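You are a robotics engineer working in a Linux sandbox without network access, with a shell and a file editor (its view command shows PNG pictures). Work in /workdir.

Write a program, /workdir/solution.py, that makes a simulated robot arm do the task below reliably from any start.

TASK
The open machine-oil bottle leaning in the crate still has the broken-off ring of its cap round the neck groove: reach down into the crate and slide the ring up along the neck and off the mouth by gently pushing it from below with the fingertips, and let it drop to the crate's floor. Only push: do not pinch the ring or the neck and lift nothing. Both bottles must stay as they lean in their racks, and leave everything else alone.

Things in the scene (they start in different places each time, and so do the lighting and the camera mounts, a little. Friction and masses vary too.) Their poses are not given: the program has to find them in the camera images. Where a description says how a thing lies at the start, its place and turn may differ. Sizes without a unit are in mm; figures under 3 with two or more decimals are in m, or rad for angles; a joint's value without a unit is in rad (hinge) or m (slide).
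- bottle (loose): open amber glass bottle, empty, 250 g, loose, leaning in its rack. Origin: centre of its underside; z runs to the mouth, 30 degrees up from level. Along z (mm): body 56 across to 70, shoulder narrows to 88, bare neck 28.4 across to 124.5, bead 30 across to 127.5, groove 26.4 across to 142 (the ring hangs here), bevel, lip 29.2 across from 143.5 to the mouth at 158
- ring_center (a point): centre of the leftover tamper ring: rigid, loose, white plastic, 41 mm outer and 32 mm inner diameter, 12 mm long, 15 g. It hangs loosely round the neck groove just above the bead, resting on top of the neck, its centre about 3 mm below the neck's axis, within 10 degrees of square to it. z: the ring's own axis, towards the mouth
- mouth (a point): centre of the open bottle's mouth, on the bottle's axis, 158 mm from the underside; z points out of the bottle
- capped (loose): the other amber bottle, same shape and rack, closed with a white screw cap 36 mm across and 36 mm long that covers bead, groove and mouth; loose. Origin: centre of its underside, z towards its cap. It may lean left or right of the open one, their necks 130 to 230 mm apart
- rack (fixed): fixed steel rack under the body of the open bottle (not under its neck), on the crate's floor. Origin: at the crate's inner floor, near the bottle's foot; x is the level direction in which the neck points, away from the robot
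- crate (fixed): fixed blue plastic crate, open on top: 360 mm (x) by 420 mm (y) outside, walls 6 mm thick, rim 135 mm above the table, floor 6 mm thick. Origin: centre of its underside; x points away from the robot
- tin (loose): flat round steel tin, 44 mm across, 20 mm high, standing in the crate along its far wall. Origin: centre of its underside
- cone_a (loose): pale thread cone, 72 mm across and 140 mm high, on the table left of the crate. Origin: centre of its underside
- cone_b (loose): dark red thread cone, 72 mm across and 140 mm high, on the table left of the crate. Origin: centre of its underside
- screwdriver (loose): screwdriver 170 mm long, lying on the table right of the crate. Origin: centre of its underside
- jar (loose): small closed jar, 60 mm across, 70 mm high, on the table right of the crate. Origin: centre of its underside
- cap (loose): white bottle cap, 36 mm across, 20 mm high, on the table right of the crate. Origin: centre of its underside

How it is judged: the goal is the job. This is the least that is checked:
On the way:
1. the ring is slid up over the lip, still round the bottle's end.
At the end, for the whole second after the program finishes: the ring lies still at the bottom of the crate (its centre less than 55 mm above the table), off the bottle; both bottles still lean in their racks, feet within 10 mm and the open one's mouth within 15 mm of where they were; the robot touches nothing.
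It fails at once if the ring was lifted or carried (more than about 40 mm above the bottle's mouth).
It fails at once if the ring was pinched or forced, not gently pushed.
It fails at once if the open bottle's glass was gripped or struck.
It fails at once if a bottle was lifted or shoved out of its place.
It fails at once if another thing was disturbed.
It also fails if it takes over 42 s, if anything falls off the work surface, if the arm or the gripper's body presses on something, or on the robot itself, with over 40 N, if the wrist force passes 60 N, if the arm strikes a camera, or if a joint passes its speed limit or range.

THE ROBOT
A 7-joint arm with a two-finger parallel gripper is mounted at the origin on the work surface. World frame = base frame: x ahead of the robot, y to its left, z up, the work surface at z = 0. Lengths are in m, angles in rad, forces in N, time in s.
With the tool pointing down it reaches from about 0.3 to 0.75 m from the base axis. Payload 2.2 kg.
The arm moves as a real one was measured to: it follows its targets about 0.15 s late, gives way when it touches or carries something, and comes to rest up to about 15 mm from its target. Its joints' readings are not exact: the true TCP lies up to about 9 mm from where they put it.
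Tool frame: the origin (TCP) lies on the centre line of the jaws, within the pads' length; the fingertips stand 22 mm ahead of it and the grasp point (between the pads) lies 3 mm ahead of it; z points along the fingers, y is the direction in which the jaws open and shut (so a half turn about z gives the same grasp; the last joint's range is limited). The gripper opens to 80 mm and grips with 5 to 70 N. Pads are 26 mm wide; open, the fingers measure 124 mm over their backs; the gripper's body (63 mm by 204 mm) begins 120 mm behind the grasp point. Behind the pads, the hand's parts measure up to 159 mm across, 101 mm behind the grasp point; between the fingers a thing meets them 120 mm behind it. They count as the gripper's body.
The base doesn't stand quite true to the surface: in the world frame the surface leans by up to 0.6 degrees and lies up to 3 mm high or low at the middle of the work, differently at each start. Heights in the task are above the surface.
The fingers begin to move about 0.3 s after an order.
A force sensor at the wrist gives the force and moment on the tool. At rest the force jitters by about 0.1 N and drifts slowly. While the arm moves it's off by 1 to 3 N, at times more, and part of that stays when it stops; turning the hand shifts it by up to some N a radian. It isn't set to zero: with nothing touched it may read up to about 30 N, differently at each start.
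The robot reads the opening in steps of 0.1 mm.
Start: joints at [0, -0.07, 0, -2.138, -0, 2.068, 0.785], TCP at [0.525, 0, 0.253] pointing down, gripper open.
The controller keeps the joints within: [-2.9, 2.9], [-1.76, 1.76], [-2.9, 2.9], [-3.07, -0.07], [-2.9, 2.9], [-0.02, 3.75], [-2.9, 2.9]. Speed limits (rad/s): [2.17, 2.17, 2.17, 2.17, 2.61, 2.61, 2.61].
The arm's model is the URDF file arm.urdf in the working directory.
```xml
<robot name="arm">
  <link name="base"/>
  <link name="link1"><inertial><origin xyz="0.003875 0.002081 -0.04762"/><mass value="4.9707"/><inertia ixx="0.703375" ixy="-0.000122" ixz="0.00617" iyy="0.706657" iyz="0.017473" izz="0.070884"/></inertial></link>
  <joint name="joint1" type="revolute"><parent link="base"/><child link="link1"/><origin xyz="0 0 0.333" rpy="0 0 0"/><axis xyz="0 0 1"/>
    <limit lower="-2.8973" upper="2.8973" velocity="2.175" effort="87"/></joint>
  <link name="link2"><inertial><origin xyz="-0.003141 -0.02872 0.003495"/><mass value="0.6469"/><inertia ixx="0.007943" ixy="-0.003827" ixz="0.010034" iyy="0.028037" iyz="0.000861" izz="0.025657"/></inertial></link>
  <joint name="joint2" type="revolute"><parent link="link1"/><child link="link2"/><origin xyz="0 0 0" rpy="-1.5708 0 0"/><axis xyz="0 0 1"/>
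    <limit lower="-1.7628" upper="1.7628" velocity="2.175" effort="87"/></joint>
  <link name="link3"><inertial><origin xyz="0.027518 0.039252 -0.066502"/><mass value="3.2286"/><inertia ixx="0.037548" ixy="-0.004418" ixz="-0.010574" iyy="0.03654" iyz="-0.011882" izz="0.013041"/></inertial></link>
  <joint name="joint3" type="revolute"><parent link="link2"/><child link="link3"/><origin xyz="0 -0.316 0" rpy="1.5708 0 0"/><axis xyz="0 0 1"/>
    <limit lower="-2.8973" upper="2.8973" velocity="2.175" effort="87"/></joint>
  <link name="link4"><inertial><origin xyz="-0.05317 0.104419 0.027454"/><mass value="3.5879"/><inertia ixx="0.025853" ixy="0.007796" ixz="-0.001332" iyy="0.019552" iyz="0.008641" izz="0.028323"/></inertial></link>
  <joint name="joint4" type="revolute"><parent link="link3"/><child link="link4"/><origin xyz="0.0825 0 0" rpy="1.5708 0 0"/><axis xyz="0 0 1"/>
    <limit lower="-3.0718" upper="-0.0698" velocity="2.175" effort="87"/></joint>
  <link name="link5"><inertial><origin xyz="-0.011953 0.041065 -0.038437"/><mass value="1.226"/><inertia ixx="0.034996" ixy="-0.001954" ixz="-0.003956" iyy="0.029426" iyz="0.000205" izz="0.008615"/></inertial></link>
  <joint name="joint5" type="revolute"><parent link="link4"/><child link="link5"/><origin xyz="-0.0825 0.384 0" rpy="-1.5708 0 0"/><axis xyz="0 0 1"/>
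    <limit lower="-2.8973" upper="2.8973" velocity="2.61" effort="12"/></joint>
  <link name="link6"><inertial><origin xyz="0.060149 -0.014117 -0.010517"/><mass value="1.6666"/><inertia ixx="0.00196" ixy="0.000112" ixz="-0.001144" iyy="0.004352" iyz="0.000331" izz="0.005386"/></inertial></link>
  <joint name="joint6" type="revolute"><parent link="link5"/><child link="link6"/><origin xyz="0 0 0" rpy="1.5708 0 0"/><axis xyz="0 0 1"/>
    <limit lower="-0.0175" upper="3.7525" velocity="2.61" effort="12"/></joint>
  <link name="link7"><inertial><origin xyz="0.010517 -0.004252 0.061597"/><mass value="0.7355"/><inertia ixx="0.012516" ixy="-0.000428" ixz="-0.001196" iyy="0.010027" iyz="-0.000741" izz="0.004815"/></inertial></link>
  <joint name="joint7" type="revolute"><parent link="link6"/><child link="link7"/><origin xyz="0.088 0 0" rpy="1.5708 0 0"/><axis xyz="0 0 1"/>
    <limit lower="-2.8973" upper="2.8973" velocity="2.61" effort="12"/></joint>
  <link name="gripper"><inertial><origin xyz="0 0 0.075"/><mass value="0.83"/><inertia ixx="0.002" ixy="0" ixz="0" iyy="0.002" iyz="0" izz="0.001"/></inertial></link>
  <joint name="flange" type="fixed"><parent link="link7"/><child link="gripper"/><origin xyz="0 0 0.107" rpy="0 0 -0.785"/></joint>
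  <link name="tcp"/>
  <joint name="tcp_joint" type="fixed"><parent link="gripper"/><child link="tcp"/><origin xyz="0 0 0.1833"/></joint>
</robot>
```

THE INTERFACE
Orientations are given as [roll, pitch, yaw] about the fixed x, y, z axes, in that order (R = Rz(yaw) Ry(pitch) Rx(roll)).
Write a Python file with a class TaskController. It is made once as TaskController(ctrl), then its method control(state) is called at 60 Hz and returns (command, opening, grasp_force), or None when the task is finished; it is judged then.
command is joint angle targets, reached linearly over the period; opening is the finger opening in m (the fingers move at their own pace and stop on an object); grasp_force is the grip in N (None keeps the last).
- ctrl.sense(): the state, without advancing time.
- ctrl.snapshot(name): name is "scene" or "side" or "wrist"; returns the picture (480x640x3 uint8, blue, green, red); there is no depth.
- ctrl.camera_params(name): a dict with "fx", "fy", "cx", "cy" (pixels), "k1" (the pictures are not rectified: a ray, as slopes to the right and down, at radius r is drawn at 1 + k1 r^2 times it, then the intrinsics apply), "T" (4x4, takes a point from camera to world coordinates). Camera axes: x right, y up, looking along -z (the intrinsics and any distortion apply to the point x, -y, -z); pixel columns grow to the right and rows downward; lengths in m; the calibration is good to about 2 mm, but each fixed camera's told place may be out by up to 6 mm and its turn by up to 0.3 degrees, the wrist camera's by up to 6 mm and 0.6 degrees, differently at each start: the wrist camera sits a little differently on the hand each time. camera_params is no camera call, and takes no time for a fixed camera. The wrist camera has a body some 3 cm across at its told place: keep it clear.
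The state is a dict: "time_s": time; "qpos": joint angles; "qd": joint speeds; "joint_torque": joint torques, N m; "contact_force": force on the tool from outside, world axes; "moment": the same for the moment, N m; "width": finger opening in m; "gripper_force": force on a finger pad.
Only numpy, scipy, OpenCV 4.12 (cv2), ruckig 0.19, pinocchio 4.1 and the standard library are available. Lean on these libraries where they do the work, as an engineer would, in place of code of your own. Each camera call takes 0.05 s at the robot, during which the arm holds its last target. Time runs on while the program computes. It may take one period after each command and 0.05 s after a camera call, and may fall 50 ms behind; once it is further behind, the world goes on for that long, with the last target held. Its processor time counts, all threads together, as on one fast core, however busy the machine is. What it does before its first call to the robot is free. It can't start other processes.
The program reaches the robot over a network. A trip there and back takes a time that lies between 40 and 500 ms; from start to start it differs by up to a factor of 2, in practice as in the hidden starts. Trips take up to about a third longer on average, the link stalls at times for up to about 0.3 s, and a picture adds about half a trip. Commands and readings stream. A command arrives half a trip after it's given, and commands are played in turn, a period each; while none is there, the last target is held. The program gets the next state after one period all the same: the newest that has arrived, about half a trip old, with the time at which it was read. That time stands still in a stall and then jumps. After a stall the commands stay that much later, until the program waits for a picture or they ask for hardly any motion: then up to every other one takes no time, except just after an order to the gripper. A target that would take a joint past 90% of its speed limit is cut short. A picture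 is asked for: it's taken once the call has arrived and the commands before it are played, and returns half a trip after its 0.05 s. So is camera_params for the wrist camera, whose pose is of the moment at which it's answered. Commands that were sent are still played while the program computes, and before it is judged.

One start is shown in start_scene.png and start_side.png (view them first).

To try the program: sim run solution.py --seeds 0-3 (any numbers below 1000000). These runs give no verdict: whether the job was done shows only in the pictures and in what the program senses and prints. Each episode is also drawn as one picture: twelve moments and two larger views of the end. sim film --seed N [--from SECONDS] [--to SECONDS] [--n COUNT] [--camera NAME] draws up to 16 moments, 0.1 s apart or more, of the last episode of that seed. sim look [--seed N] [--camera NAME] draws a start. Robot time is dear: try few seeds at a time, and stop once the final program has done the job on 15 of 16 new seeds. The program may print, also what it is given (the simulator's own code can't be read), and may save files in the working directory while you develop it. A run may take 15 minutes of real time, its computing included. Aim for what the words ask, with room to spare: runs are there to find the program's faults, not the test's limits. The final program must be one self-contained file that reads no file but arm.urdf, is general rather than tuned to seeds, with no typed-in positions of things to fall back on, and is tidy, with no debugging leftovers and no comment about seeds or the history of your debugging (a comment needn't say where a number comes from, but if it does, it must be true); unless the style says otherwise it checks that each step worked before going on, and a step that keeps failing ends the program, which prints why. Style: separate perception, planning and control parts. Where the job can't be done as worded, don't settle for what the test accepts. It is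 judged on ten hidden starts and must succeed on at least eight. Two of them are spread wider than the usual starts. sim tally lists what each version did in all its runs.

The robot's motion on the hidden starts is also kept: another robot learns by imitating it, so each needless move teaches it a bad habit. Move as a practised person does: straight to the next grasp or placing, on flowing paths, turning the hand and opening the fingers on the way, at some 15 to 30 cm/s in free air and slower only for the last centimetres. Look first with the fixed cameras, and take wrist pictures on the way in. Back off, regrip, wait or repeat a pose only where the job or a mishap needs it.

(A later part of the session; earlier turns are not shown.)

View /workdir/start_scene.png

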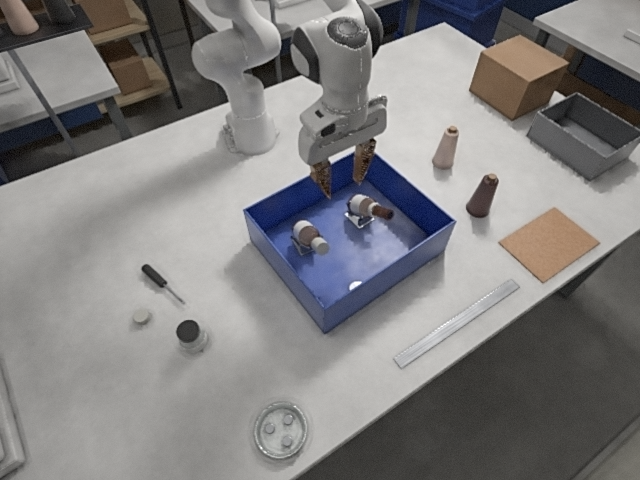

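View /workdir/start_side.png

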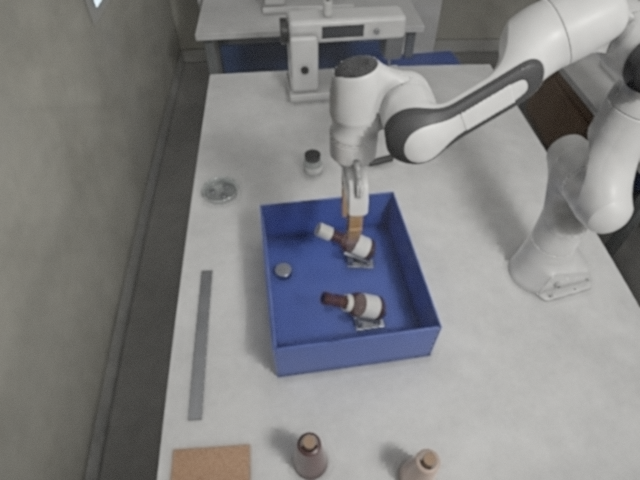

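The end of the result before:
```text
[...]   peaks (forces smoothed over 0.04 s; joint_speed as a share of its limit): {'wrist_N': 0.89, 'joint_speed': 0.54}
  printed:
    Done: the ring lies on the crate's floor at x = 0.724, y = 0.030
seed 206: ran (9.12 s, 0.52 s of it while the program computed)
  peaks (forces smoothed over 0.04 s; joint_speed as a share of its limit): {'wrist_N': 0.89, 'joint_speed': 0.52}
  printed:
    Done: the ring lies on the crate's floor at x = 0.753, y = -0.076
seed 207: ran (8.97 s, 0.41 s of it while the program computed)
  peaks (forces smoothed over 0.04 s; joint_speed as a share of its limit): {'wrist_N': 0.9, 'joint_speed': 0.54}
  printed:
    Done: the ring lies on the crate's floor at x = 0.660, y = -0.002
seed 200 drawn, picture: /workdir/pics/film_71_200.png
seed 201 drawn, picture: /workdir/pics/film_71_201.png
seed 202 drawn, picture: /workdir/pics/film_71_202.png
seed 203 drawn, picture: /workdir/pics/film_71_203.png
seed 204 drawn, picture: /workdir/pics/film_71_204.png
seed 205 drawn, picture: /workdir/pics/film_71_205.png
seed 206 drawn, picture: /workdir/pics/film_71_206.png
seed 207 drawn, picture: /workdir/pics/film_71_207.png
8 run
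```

```bash
cd /workdir && sim run solution.py --seeds 208-215
```

```text
seed 208: ran (9.37 s, 0.44 s of it while the program computed)
  peaks (forces smoothed over 0.04 s; joint_speed as a share of its limit): {'wrist_N': 0.93, 'joint_speed': 0.53}
  printed:
    Done: the ring lies on the crate's floor at x = 0.768, y = -0.011
seed 209: ran (9.54 s, 0.47 s of it while the program computed)
  peaks (forces smoothed over 0.04 s; joint_speed as a share of its limit): {'wrist_N': 0.93, 'joint_speed': 0.53}
  printed:
    Done: the ring lies on the crate's floor at x = 0.715, y = -0.162
seed 210: ran (9.34 s, 0.45 s of it while the program computed)
  peaks (forces smoothed over 0.04 s; joint_speed as a share of its limit): {'wrist_N': 1.27, 'joint_speed': 0.53}
  printed:
    Done: the ring lies on the crate's floor at x = 0.615, y = -0.126
seed 211: ran (9.12 s, 0.47 s of it while the program computed)
  peaks (forces smoothed over 0.04 s; joint_speed as a share of its limit): {'wrist_N': 0.91, 'joint_speed': 0.53}
  printed:
    Done: the ring lies on the crate's floor at x = 0.681, y = 0.068
seed 212: ran (8.98 s, 0.43 s of it while the program computed)
  peaks (forces smoothed over 0.04 s; joint_speed as a share of its limit): {'wrist_N': 0.9, 'joint_speed': 0.53}
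  printed:
    Done: the ring lies on the crate's floor at x = 0.734, y = -0.078
seed 213: ran (9.02 s, 0.41 s of it while the program computed)
  peaks (forces smoothed over 0.04 s; joint_speed as a share of its limit): {'wrist_N': 1.15, 'joint_speed': 0.53}
  printed:
    Done: the ring lies on the crate's floor at x = 0.773, y = 0.119
seed 214: ran (9.37 s, 0.38 s of it while the program computed)
  peaks (forces smoothed over 0.04 s; joint_speed as a share of its limit): {'wrist_N': 0.89, 'joint_speed': 0.53}
  printed:
    Done: the ring lies on the crate's floor at x = 0.641, y = -0.044
seed 215: ran (9.29 s, 0.35 s of it while the program computed)
  peaks (forces smoothed over 0.04 s; joint_speed as a share of its limit): {'wrist_N': 0.9, 'joint_speed': 0.53}
  printed:
    Done: the ring lies on the crate's floor at x = 0.723, y = 0.089
seed 208 drawn, picture: /workdir/pics/film_79_208.png
seed 209 drawn, picture: /workdir/pics/film_79_209.png
seed 210 drawn, picture: /workdir/pics/film_79_210.png
seed 211 drawn, picture: /workdir/pics/film_79_211.png
seed 212 drawn, picture: /workdir/pics/film_79_212.png
seed 213 drawn, picture: /workdir/pics/film_79_213.png
seed 214 drawn, picture: /workdir/pics/film_79_214.png
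seed 215 drawn, picture: /workdir/pics/film_79_215.png
8 run
```

```bash
cd /workdir && python3 - <<'E'
import cv2,numpy as np
W=[];D=[]
for s in range(200,216):
    im=cv2.imread(f'pics/film_{71 if s<208 else 79}_{s}.png')
    w=cv2.resize(im[675:,:600],(480,360),interpolation=cv2.INTER_AREA); cv2.putText(w,str(s),(400,25),0,.8,(0,255,255),2); W.append(w)
    a,b=im[:225,:300],im[450:675,900:]
    d=np.clip(cv2.absdiff(a,b).astype(int)*4,0,255).astype(np.uint8)
    D.append(cv2.resize(cv2.addWeighted(d,1,b,.25,0)[20:200,40:280],(480,360),interpolation=cv2.INTER_CUBIC))
g=lambda L:np.vstack([np.hstack(L[i:i+4]) for i in range(0,16,4)])
cv2.imwrite('pics/ends.png',g(W)); cv2.imwrite('pics/diffs.png',g(D))
E
sim tally; python3 -m pyflakes solution.py 2>&1 | head; grep -n -i "seed\|debug\|TODO" solution.py
```

View /workdir/pics/ends.png

View /workdir/pics/diffs.png

```text
versions 1-5: 26 runs
version 6, dev/touch.py: 5 runs, on seeds 3-4,37,42,46; peak wrist force 4 N, highest fall 0 mm
version 7, dev/logged.py: 3 runs, on seeds 3-4,42; peak wrist force 2 N, highest fall 61 mm
version 8, dev/touch.py: 3 runs, on seeds 0-2; peak wrist force 2 N, highest fall 0 mm
version 9, dev/logged.py: 6 runs, on seeds 5-7,37,42,46; peak wrist force 2 N, highest fall 70 mm
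version 10, dev/touch.py: 1 runs, on seeds 46; peak wrist force 2 N, highest fall 0 mm
version 11, dev/logged.py: 3 runs, on seeds 4,37,46; peak wrist force 2 N, highest fall 74 mm
version 12, dev/logged.py: 3 runs, on seeds 8-9,100; peak wrist force 3 N, highest fall 77 mm
version 13, solution.py: 6 runs, on seeds 100-105; peak wrist force 2 N, highest fall 73 mm
version 14, dev/logged.py: 2 runs, on seeds 4,100; peak wrist force 2 N, highest fall 72 mm
version 15, dev/logged.py: 3 runs, on seeds 3,42,46; peak wrist force 2 N, highest fall 81 mm
version 16, dev/logged.py: 2 runs, on seeds 3,37; peak wrist force 2 N, highest fall 69 mm
version 17, solution.py as it stands: 16 runs, on seeds 200-215; peak wrist force 2 N, highest fall 78 mm
```

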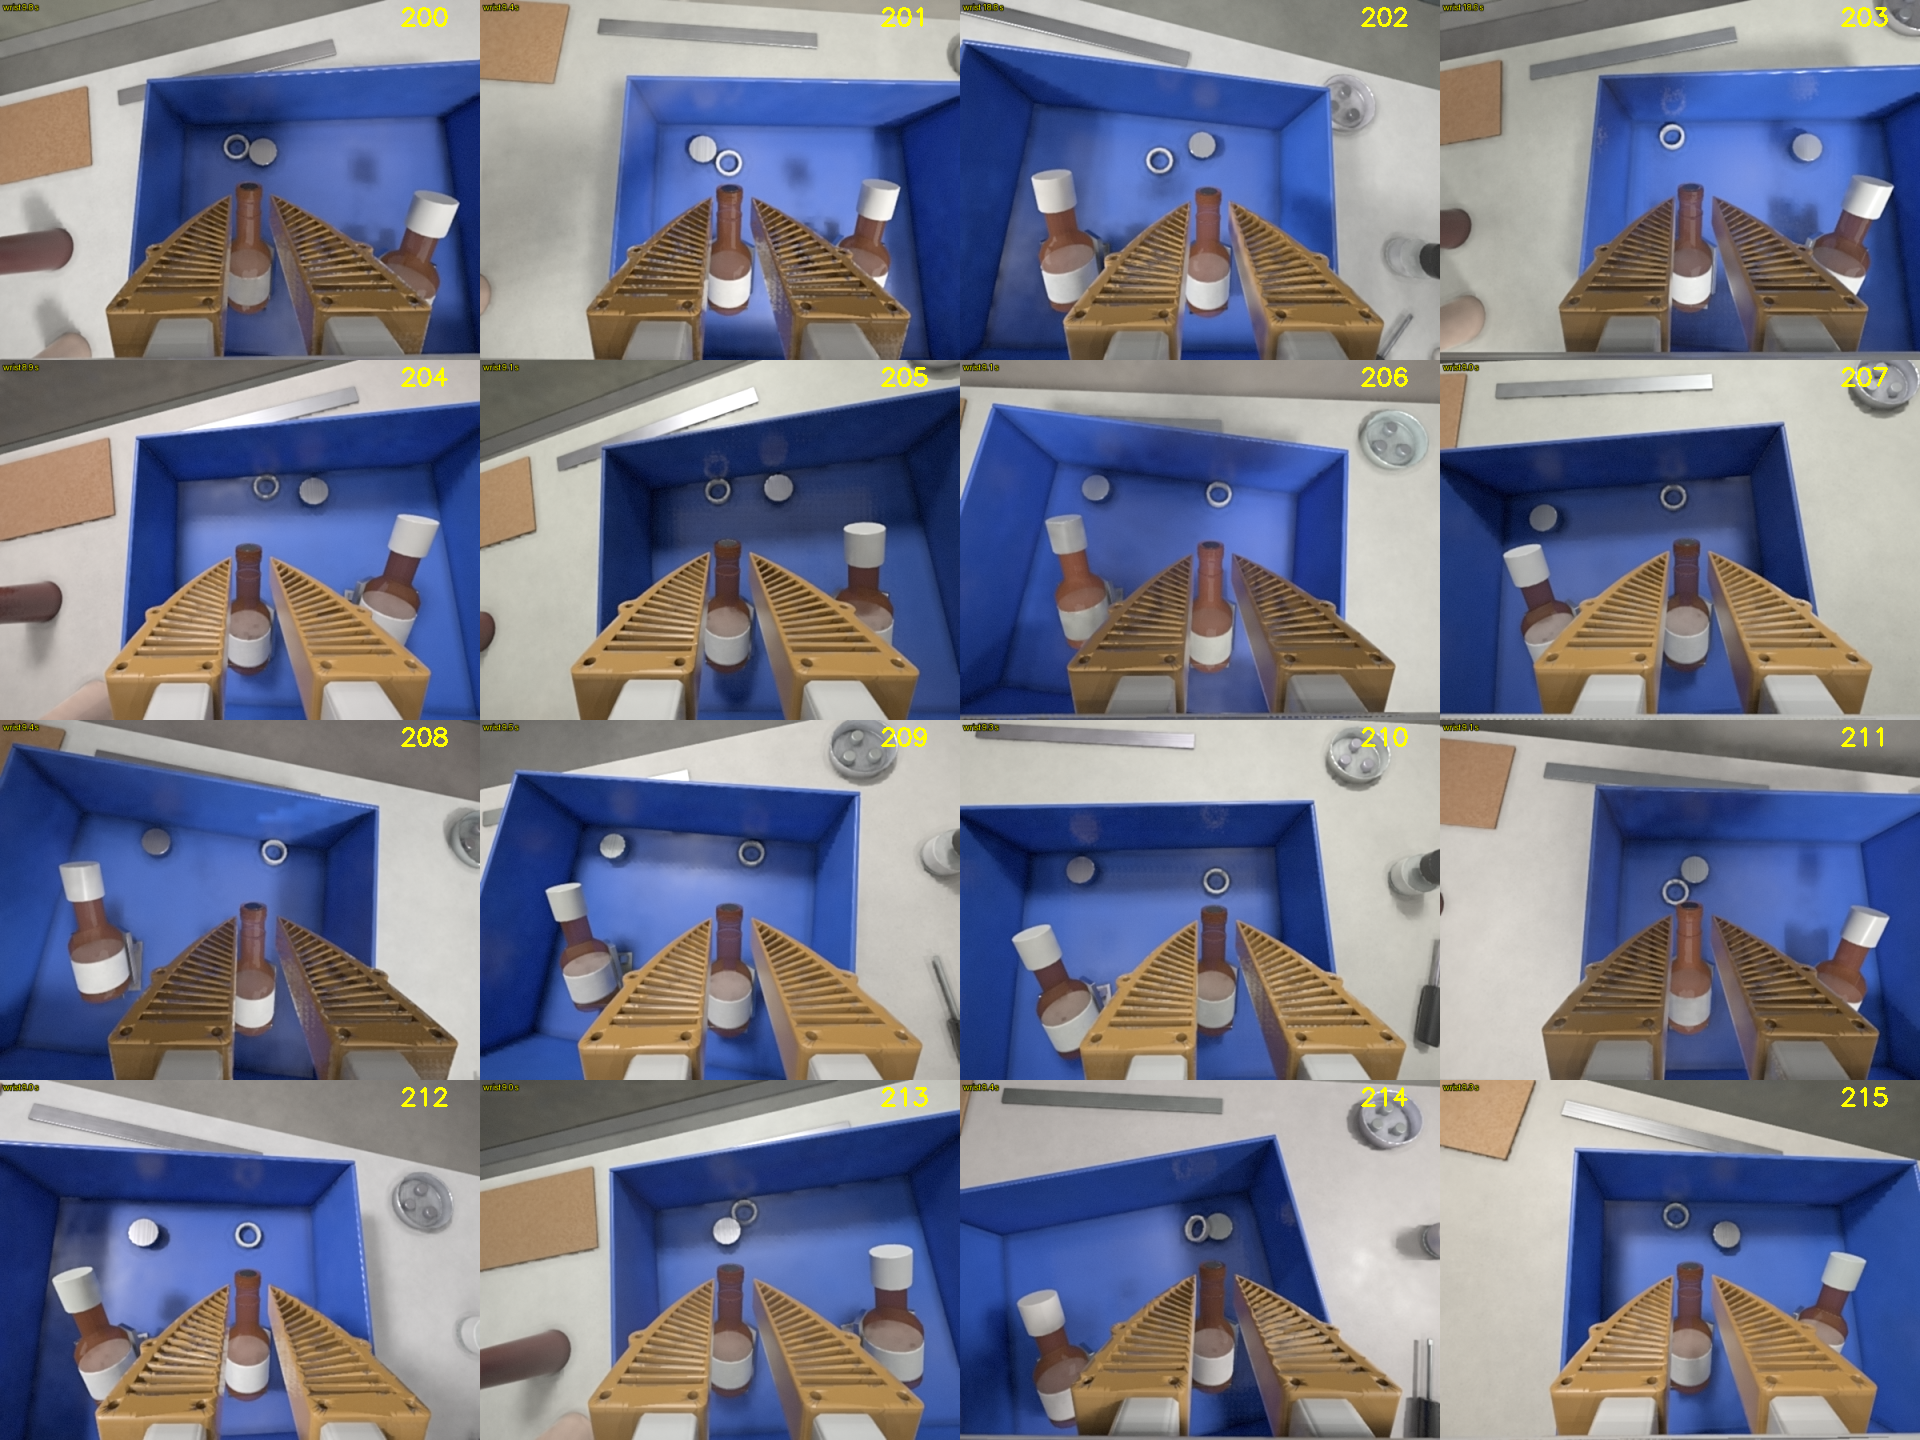

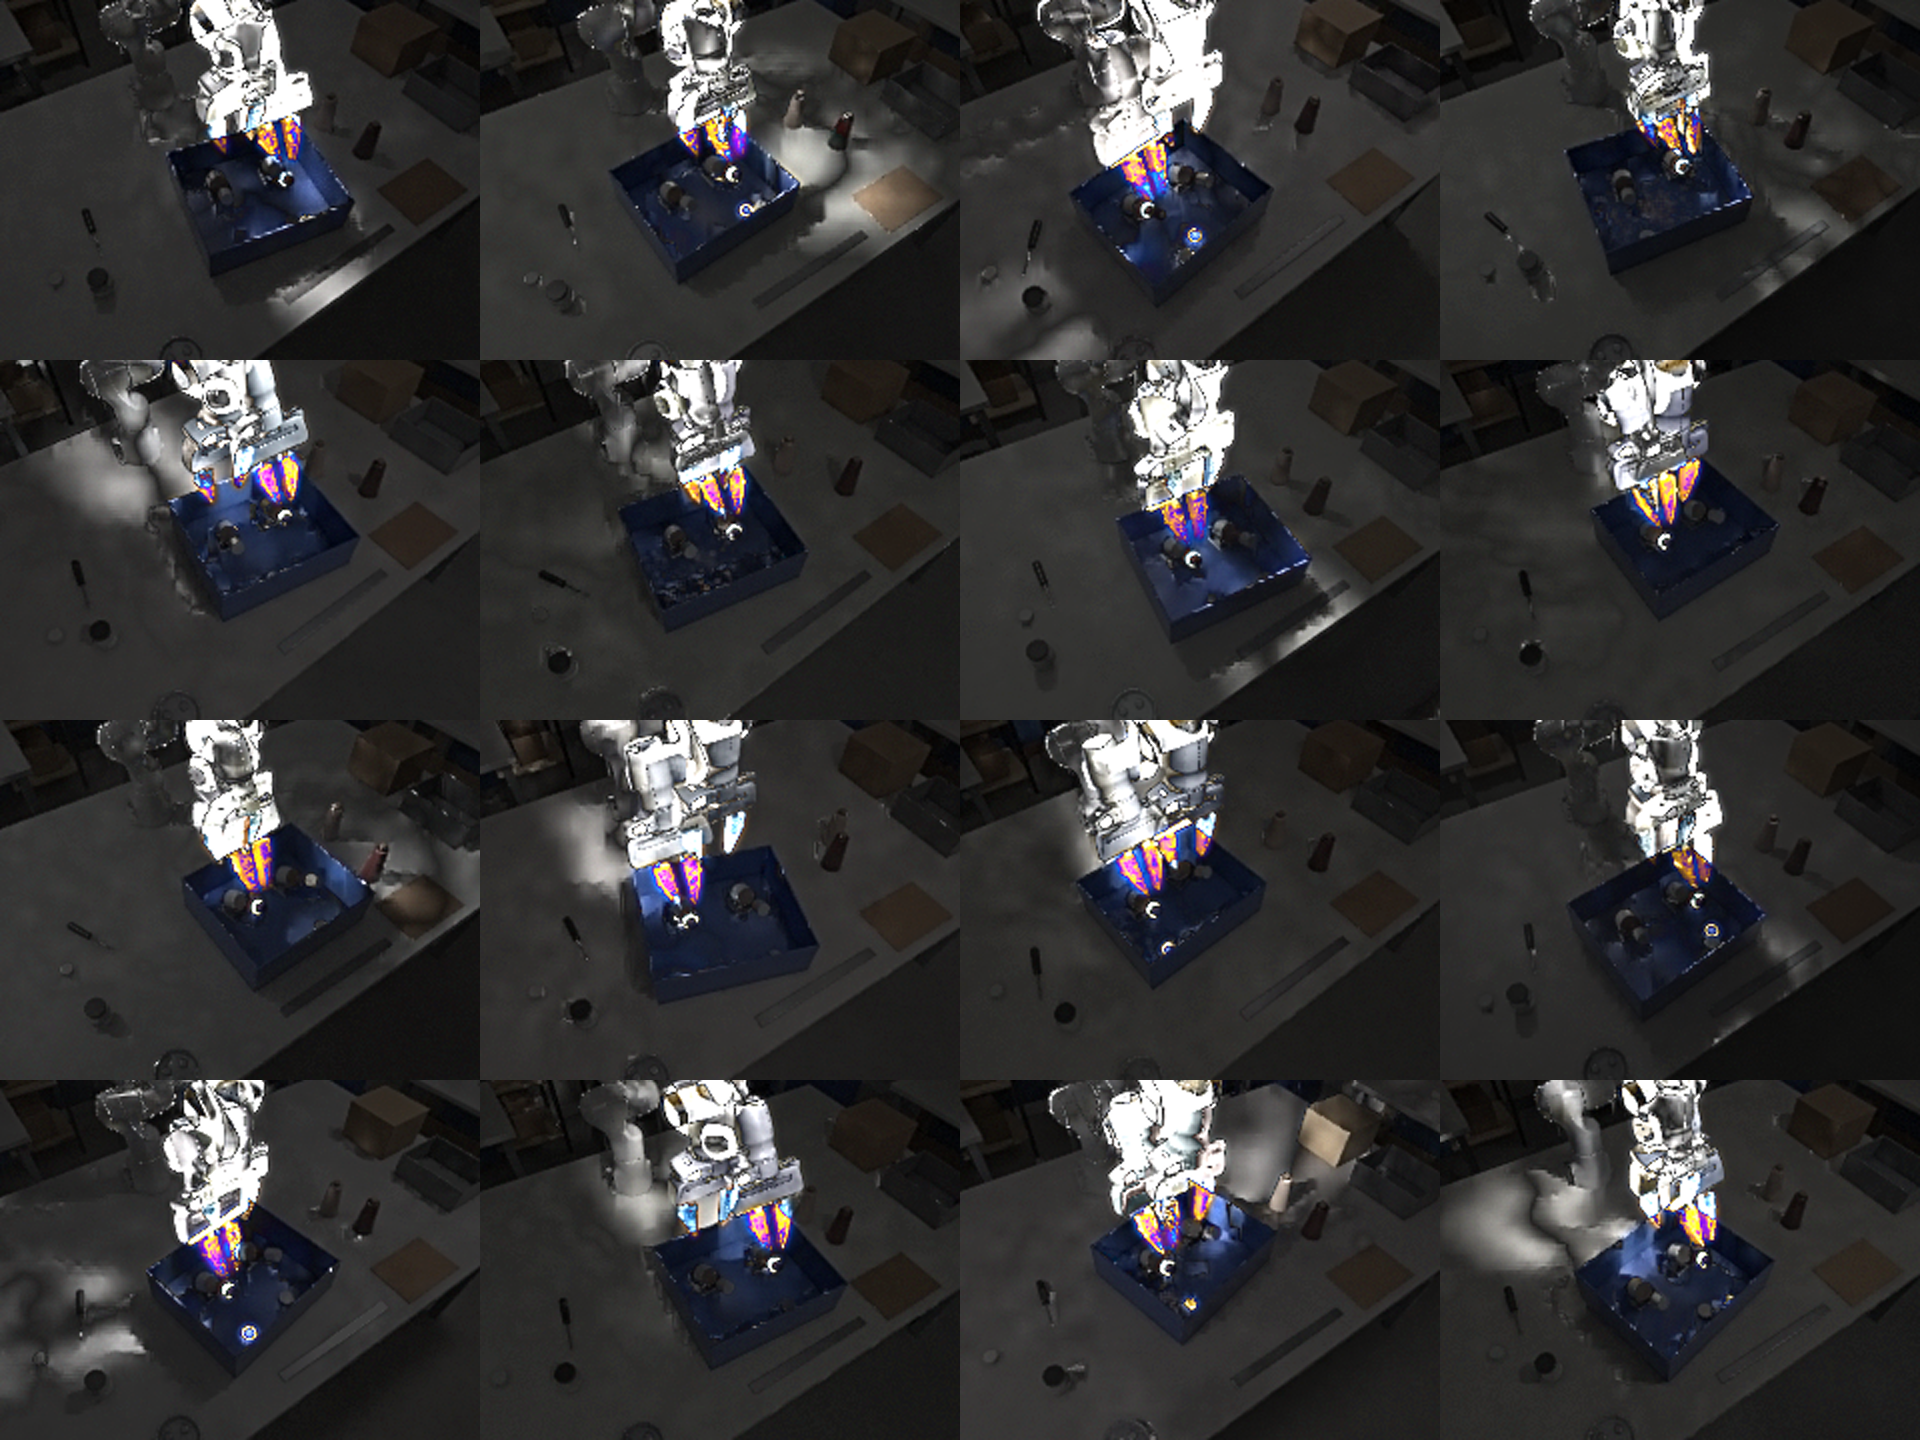

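```bash
cd /workdir && for s in 200 201 211 213 214 215; do sim look --seed $s --camera side; done
```

```text
picture: /workdir/pics/look_56.png
picture: /workdir/pics/look_57.png
picture: /workdir/pics/look_58.png
picture: /workdir/pics/look_59.png
picture: /workdir/pics/look_60.png
picture: /workdir/pics/look_61.png
```

```bash
cd /workdir && python3 - <<'E'
import cv2,numpy as np
rows=[]
for k,s in enumerate((200,201,211,213,214,215)):
    a=cv2.imread(f'pics/look_{56+k}.png'); b=cv2.imread(f'pics/film_{71 if s<208 else 79}_{s}.png')[675:,600:]
    a=cv2.resize(a,b.shape[1::-1],interpolation=cv2.INTER_AREA)
    m=((b[...,0].astype(int)-b[...,2])>45).astype(np.uint8); m[:,:200]=0
    c=max(cv2.findContours(m,0,2)[0],key=cv2.contourArea); x,y,w,h=cv2.boundingRect(c); x=max(x-5,0); y=max(y+h//2-90,0)
    f=lambda i:cv2.resize(i[y:y+180,x:x+100],None,fx=3.2,fy=3.2,interpolation=cv2.INTER_CUBIC)
    A,B=f(a),f(b); rows.append(np.vstack([np.dstack([A[...,2],A[...,2],B[...,2]]),B]))
cv2.imwrite('pics/z.png',np.hstack(rows))
E
```

View /workdir/pics/z.png

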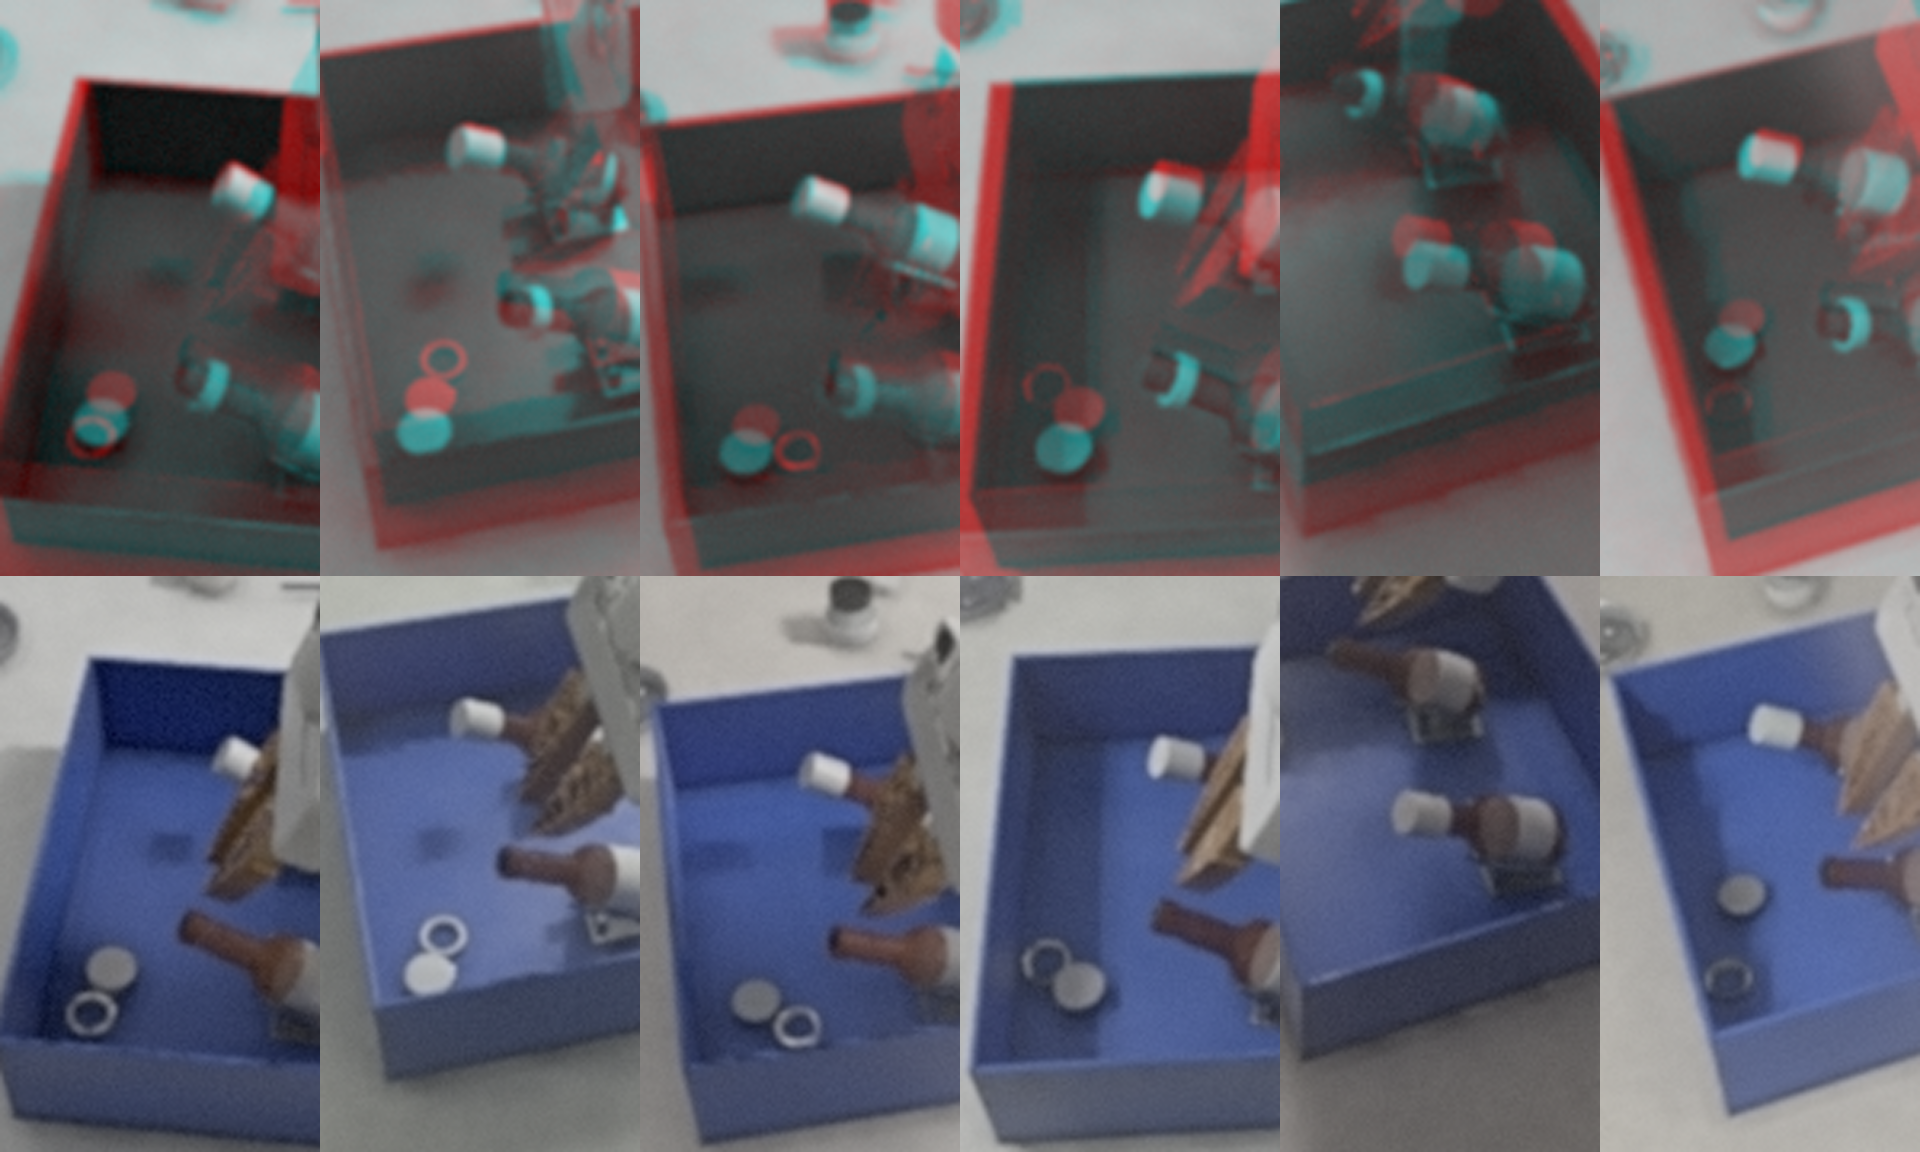

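```bash
cd /workdir && for s in 200 201 211 213 214 215; do sim film --seed $s --camera side --n 2; done; python3 -c "
import cv2,glob
for f in sorted(glob.glob('pics/part_*_2*.png')): print(f,cv2.imread(f).shape)"
```

```text
picture: /workdir/pics/part_1_200.png
picture: /workdir/pics/part_2_201.png
picture: /workdir/pics/part_3_211.png
picture: /workdir/pics/part_4_213.png
picture: /workdir/pics/part_5_214.png
picture: /workdir/pics/part_6_215.png
pics/part_1_200.png (450, 1200, 3)
pics/part_2_201.png (450, 1200, 3)
pics/part_3_211.png (450, 1200, 3)
pics/part_4_213.png (450, 1200, 3)
pics/part_5_214.png (450, 1200, 3)
pics/part_6_215.png (450, 1200, 3)
```

```bash
cd /workdir && python3 - <<'E'
import cv2,numpy as np
rows=[]
for k,s in enumerate((200,201,211,213,214,215)):
    im=cv2.imread(f'pics/part_{k+1}_{s}.png'); a,b=im[:,:600],im[:,600:]
    m=((b[...,0].astype(int)-b[...,2])>45).astype(np.uint8); m[:,:200]=0
    c=max(cv2.findContours(m,0,2)[0],key=cv2.contourArea); x,y,w,h=cv2.boundingRect(c); x=max(x-5,0); y=max(y+h//2-90,0)
    if s==214: x-=45;y-=20
    f=lambda i:cv2.resize(i[y:y+180,x:x+100],None,fx=3.2,fy=3.2,interpolation=cv2.INTER_CUBIC)
    A,B=f(a),f(b); rows.append(np.vstack([cv2.convertScaleAbs(np.dstack([A[...,2],A[...,2],B[...,2]]),alpha=1.5),B]))
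cv2.imwrite('pics/z.png',np.hstack(rows))
E
```

View /workdir/pics/z.png

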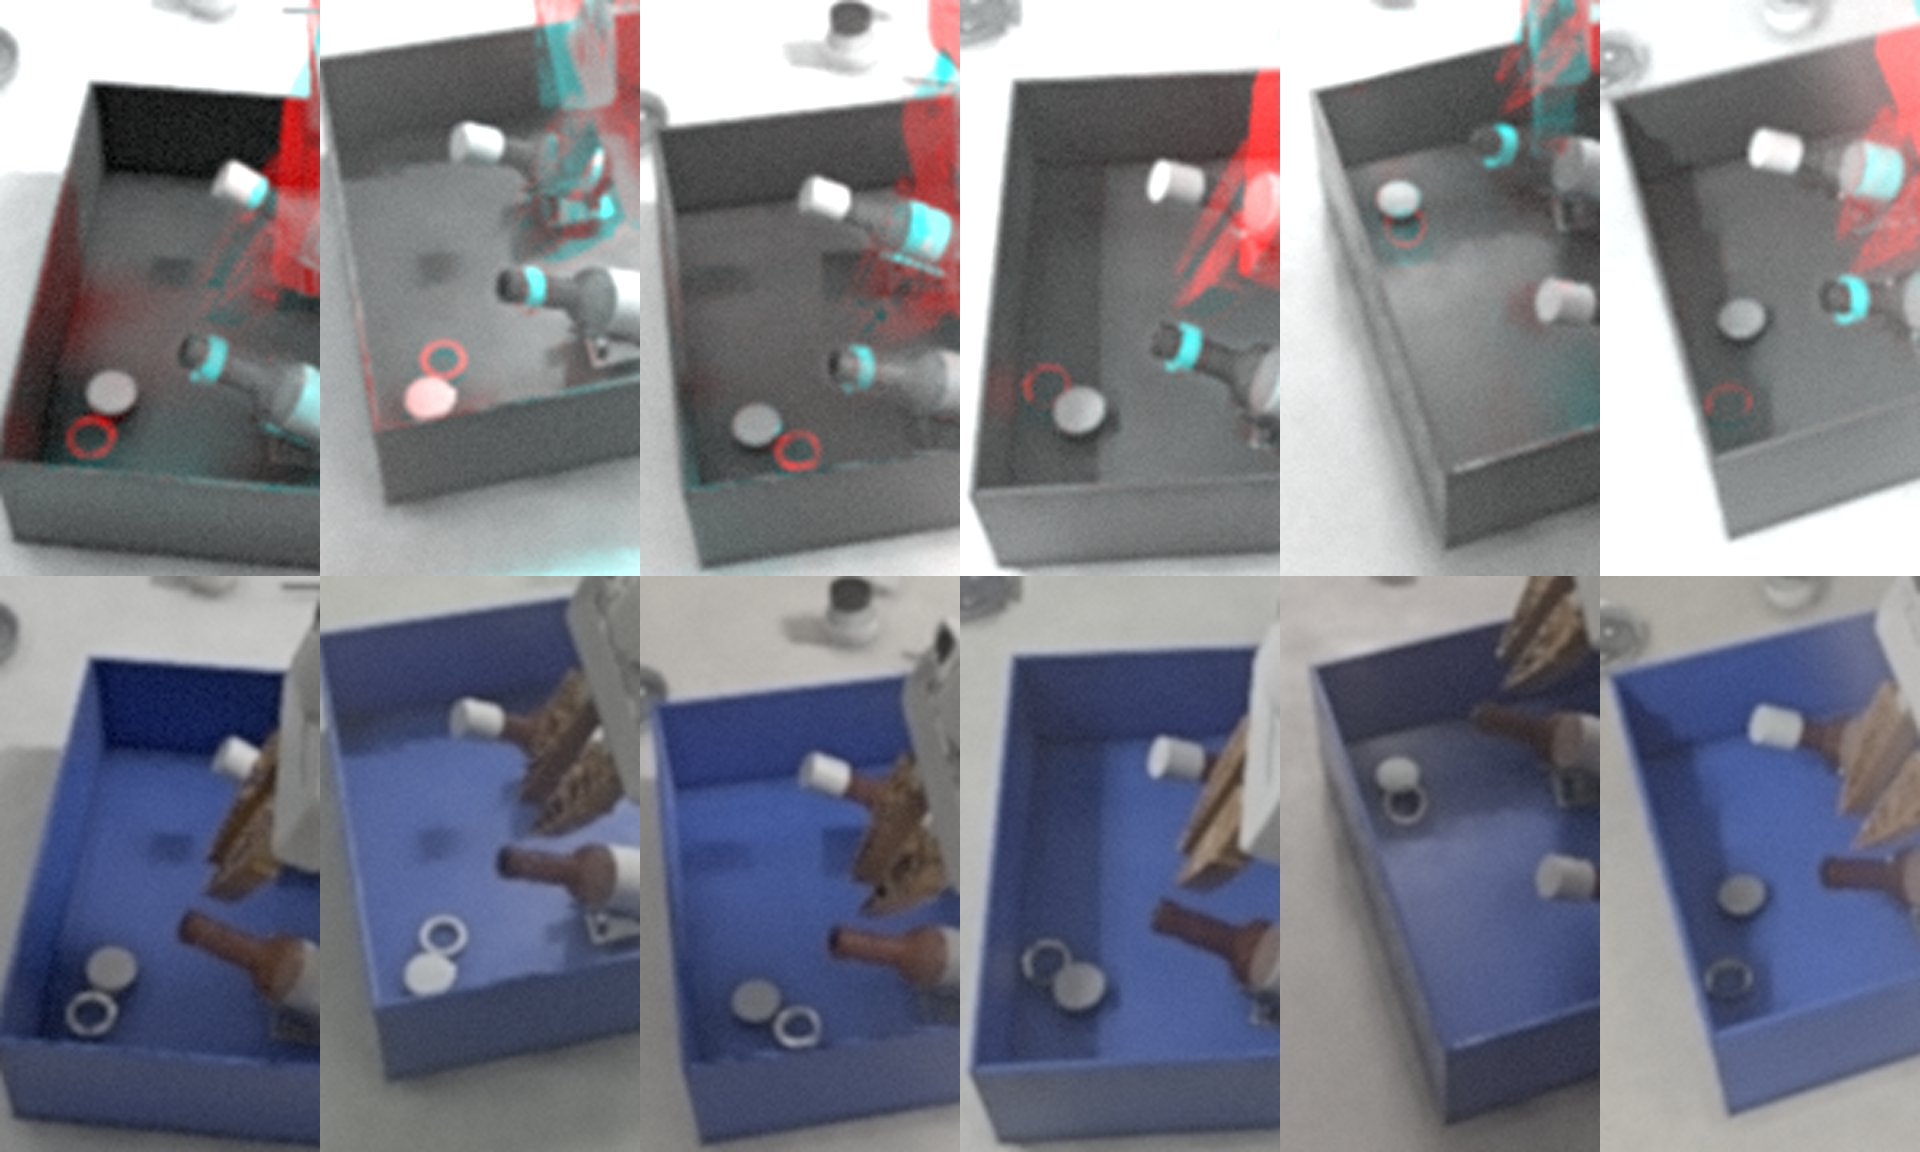

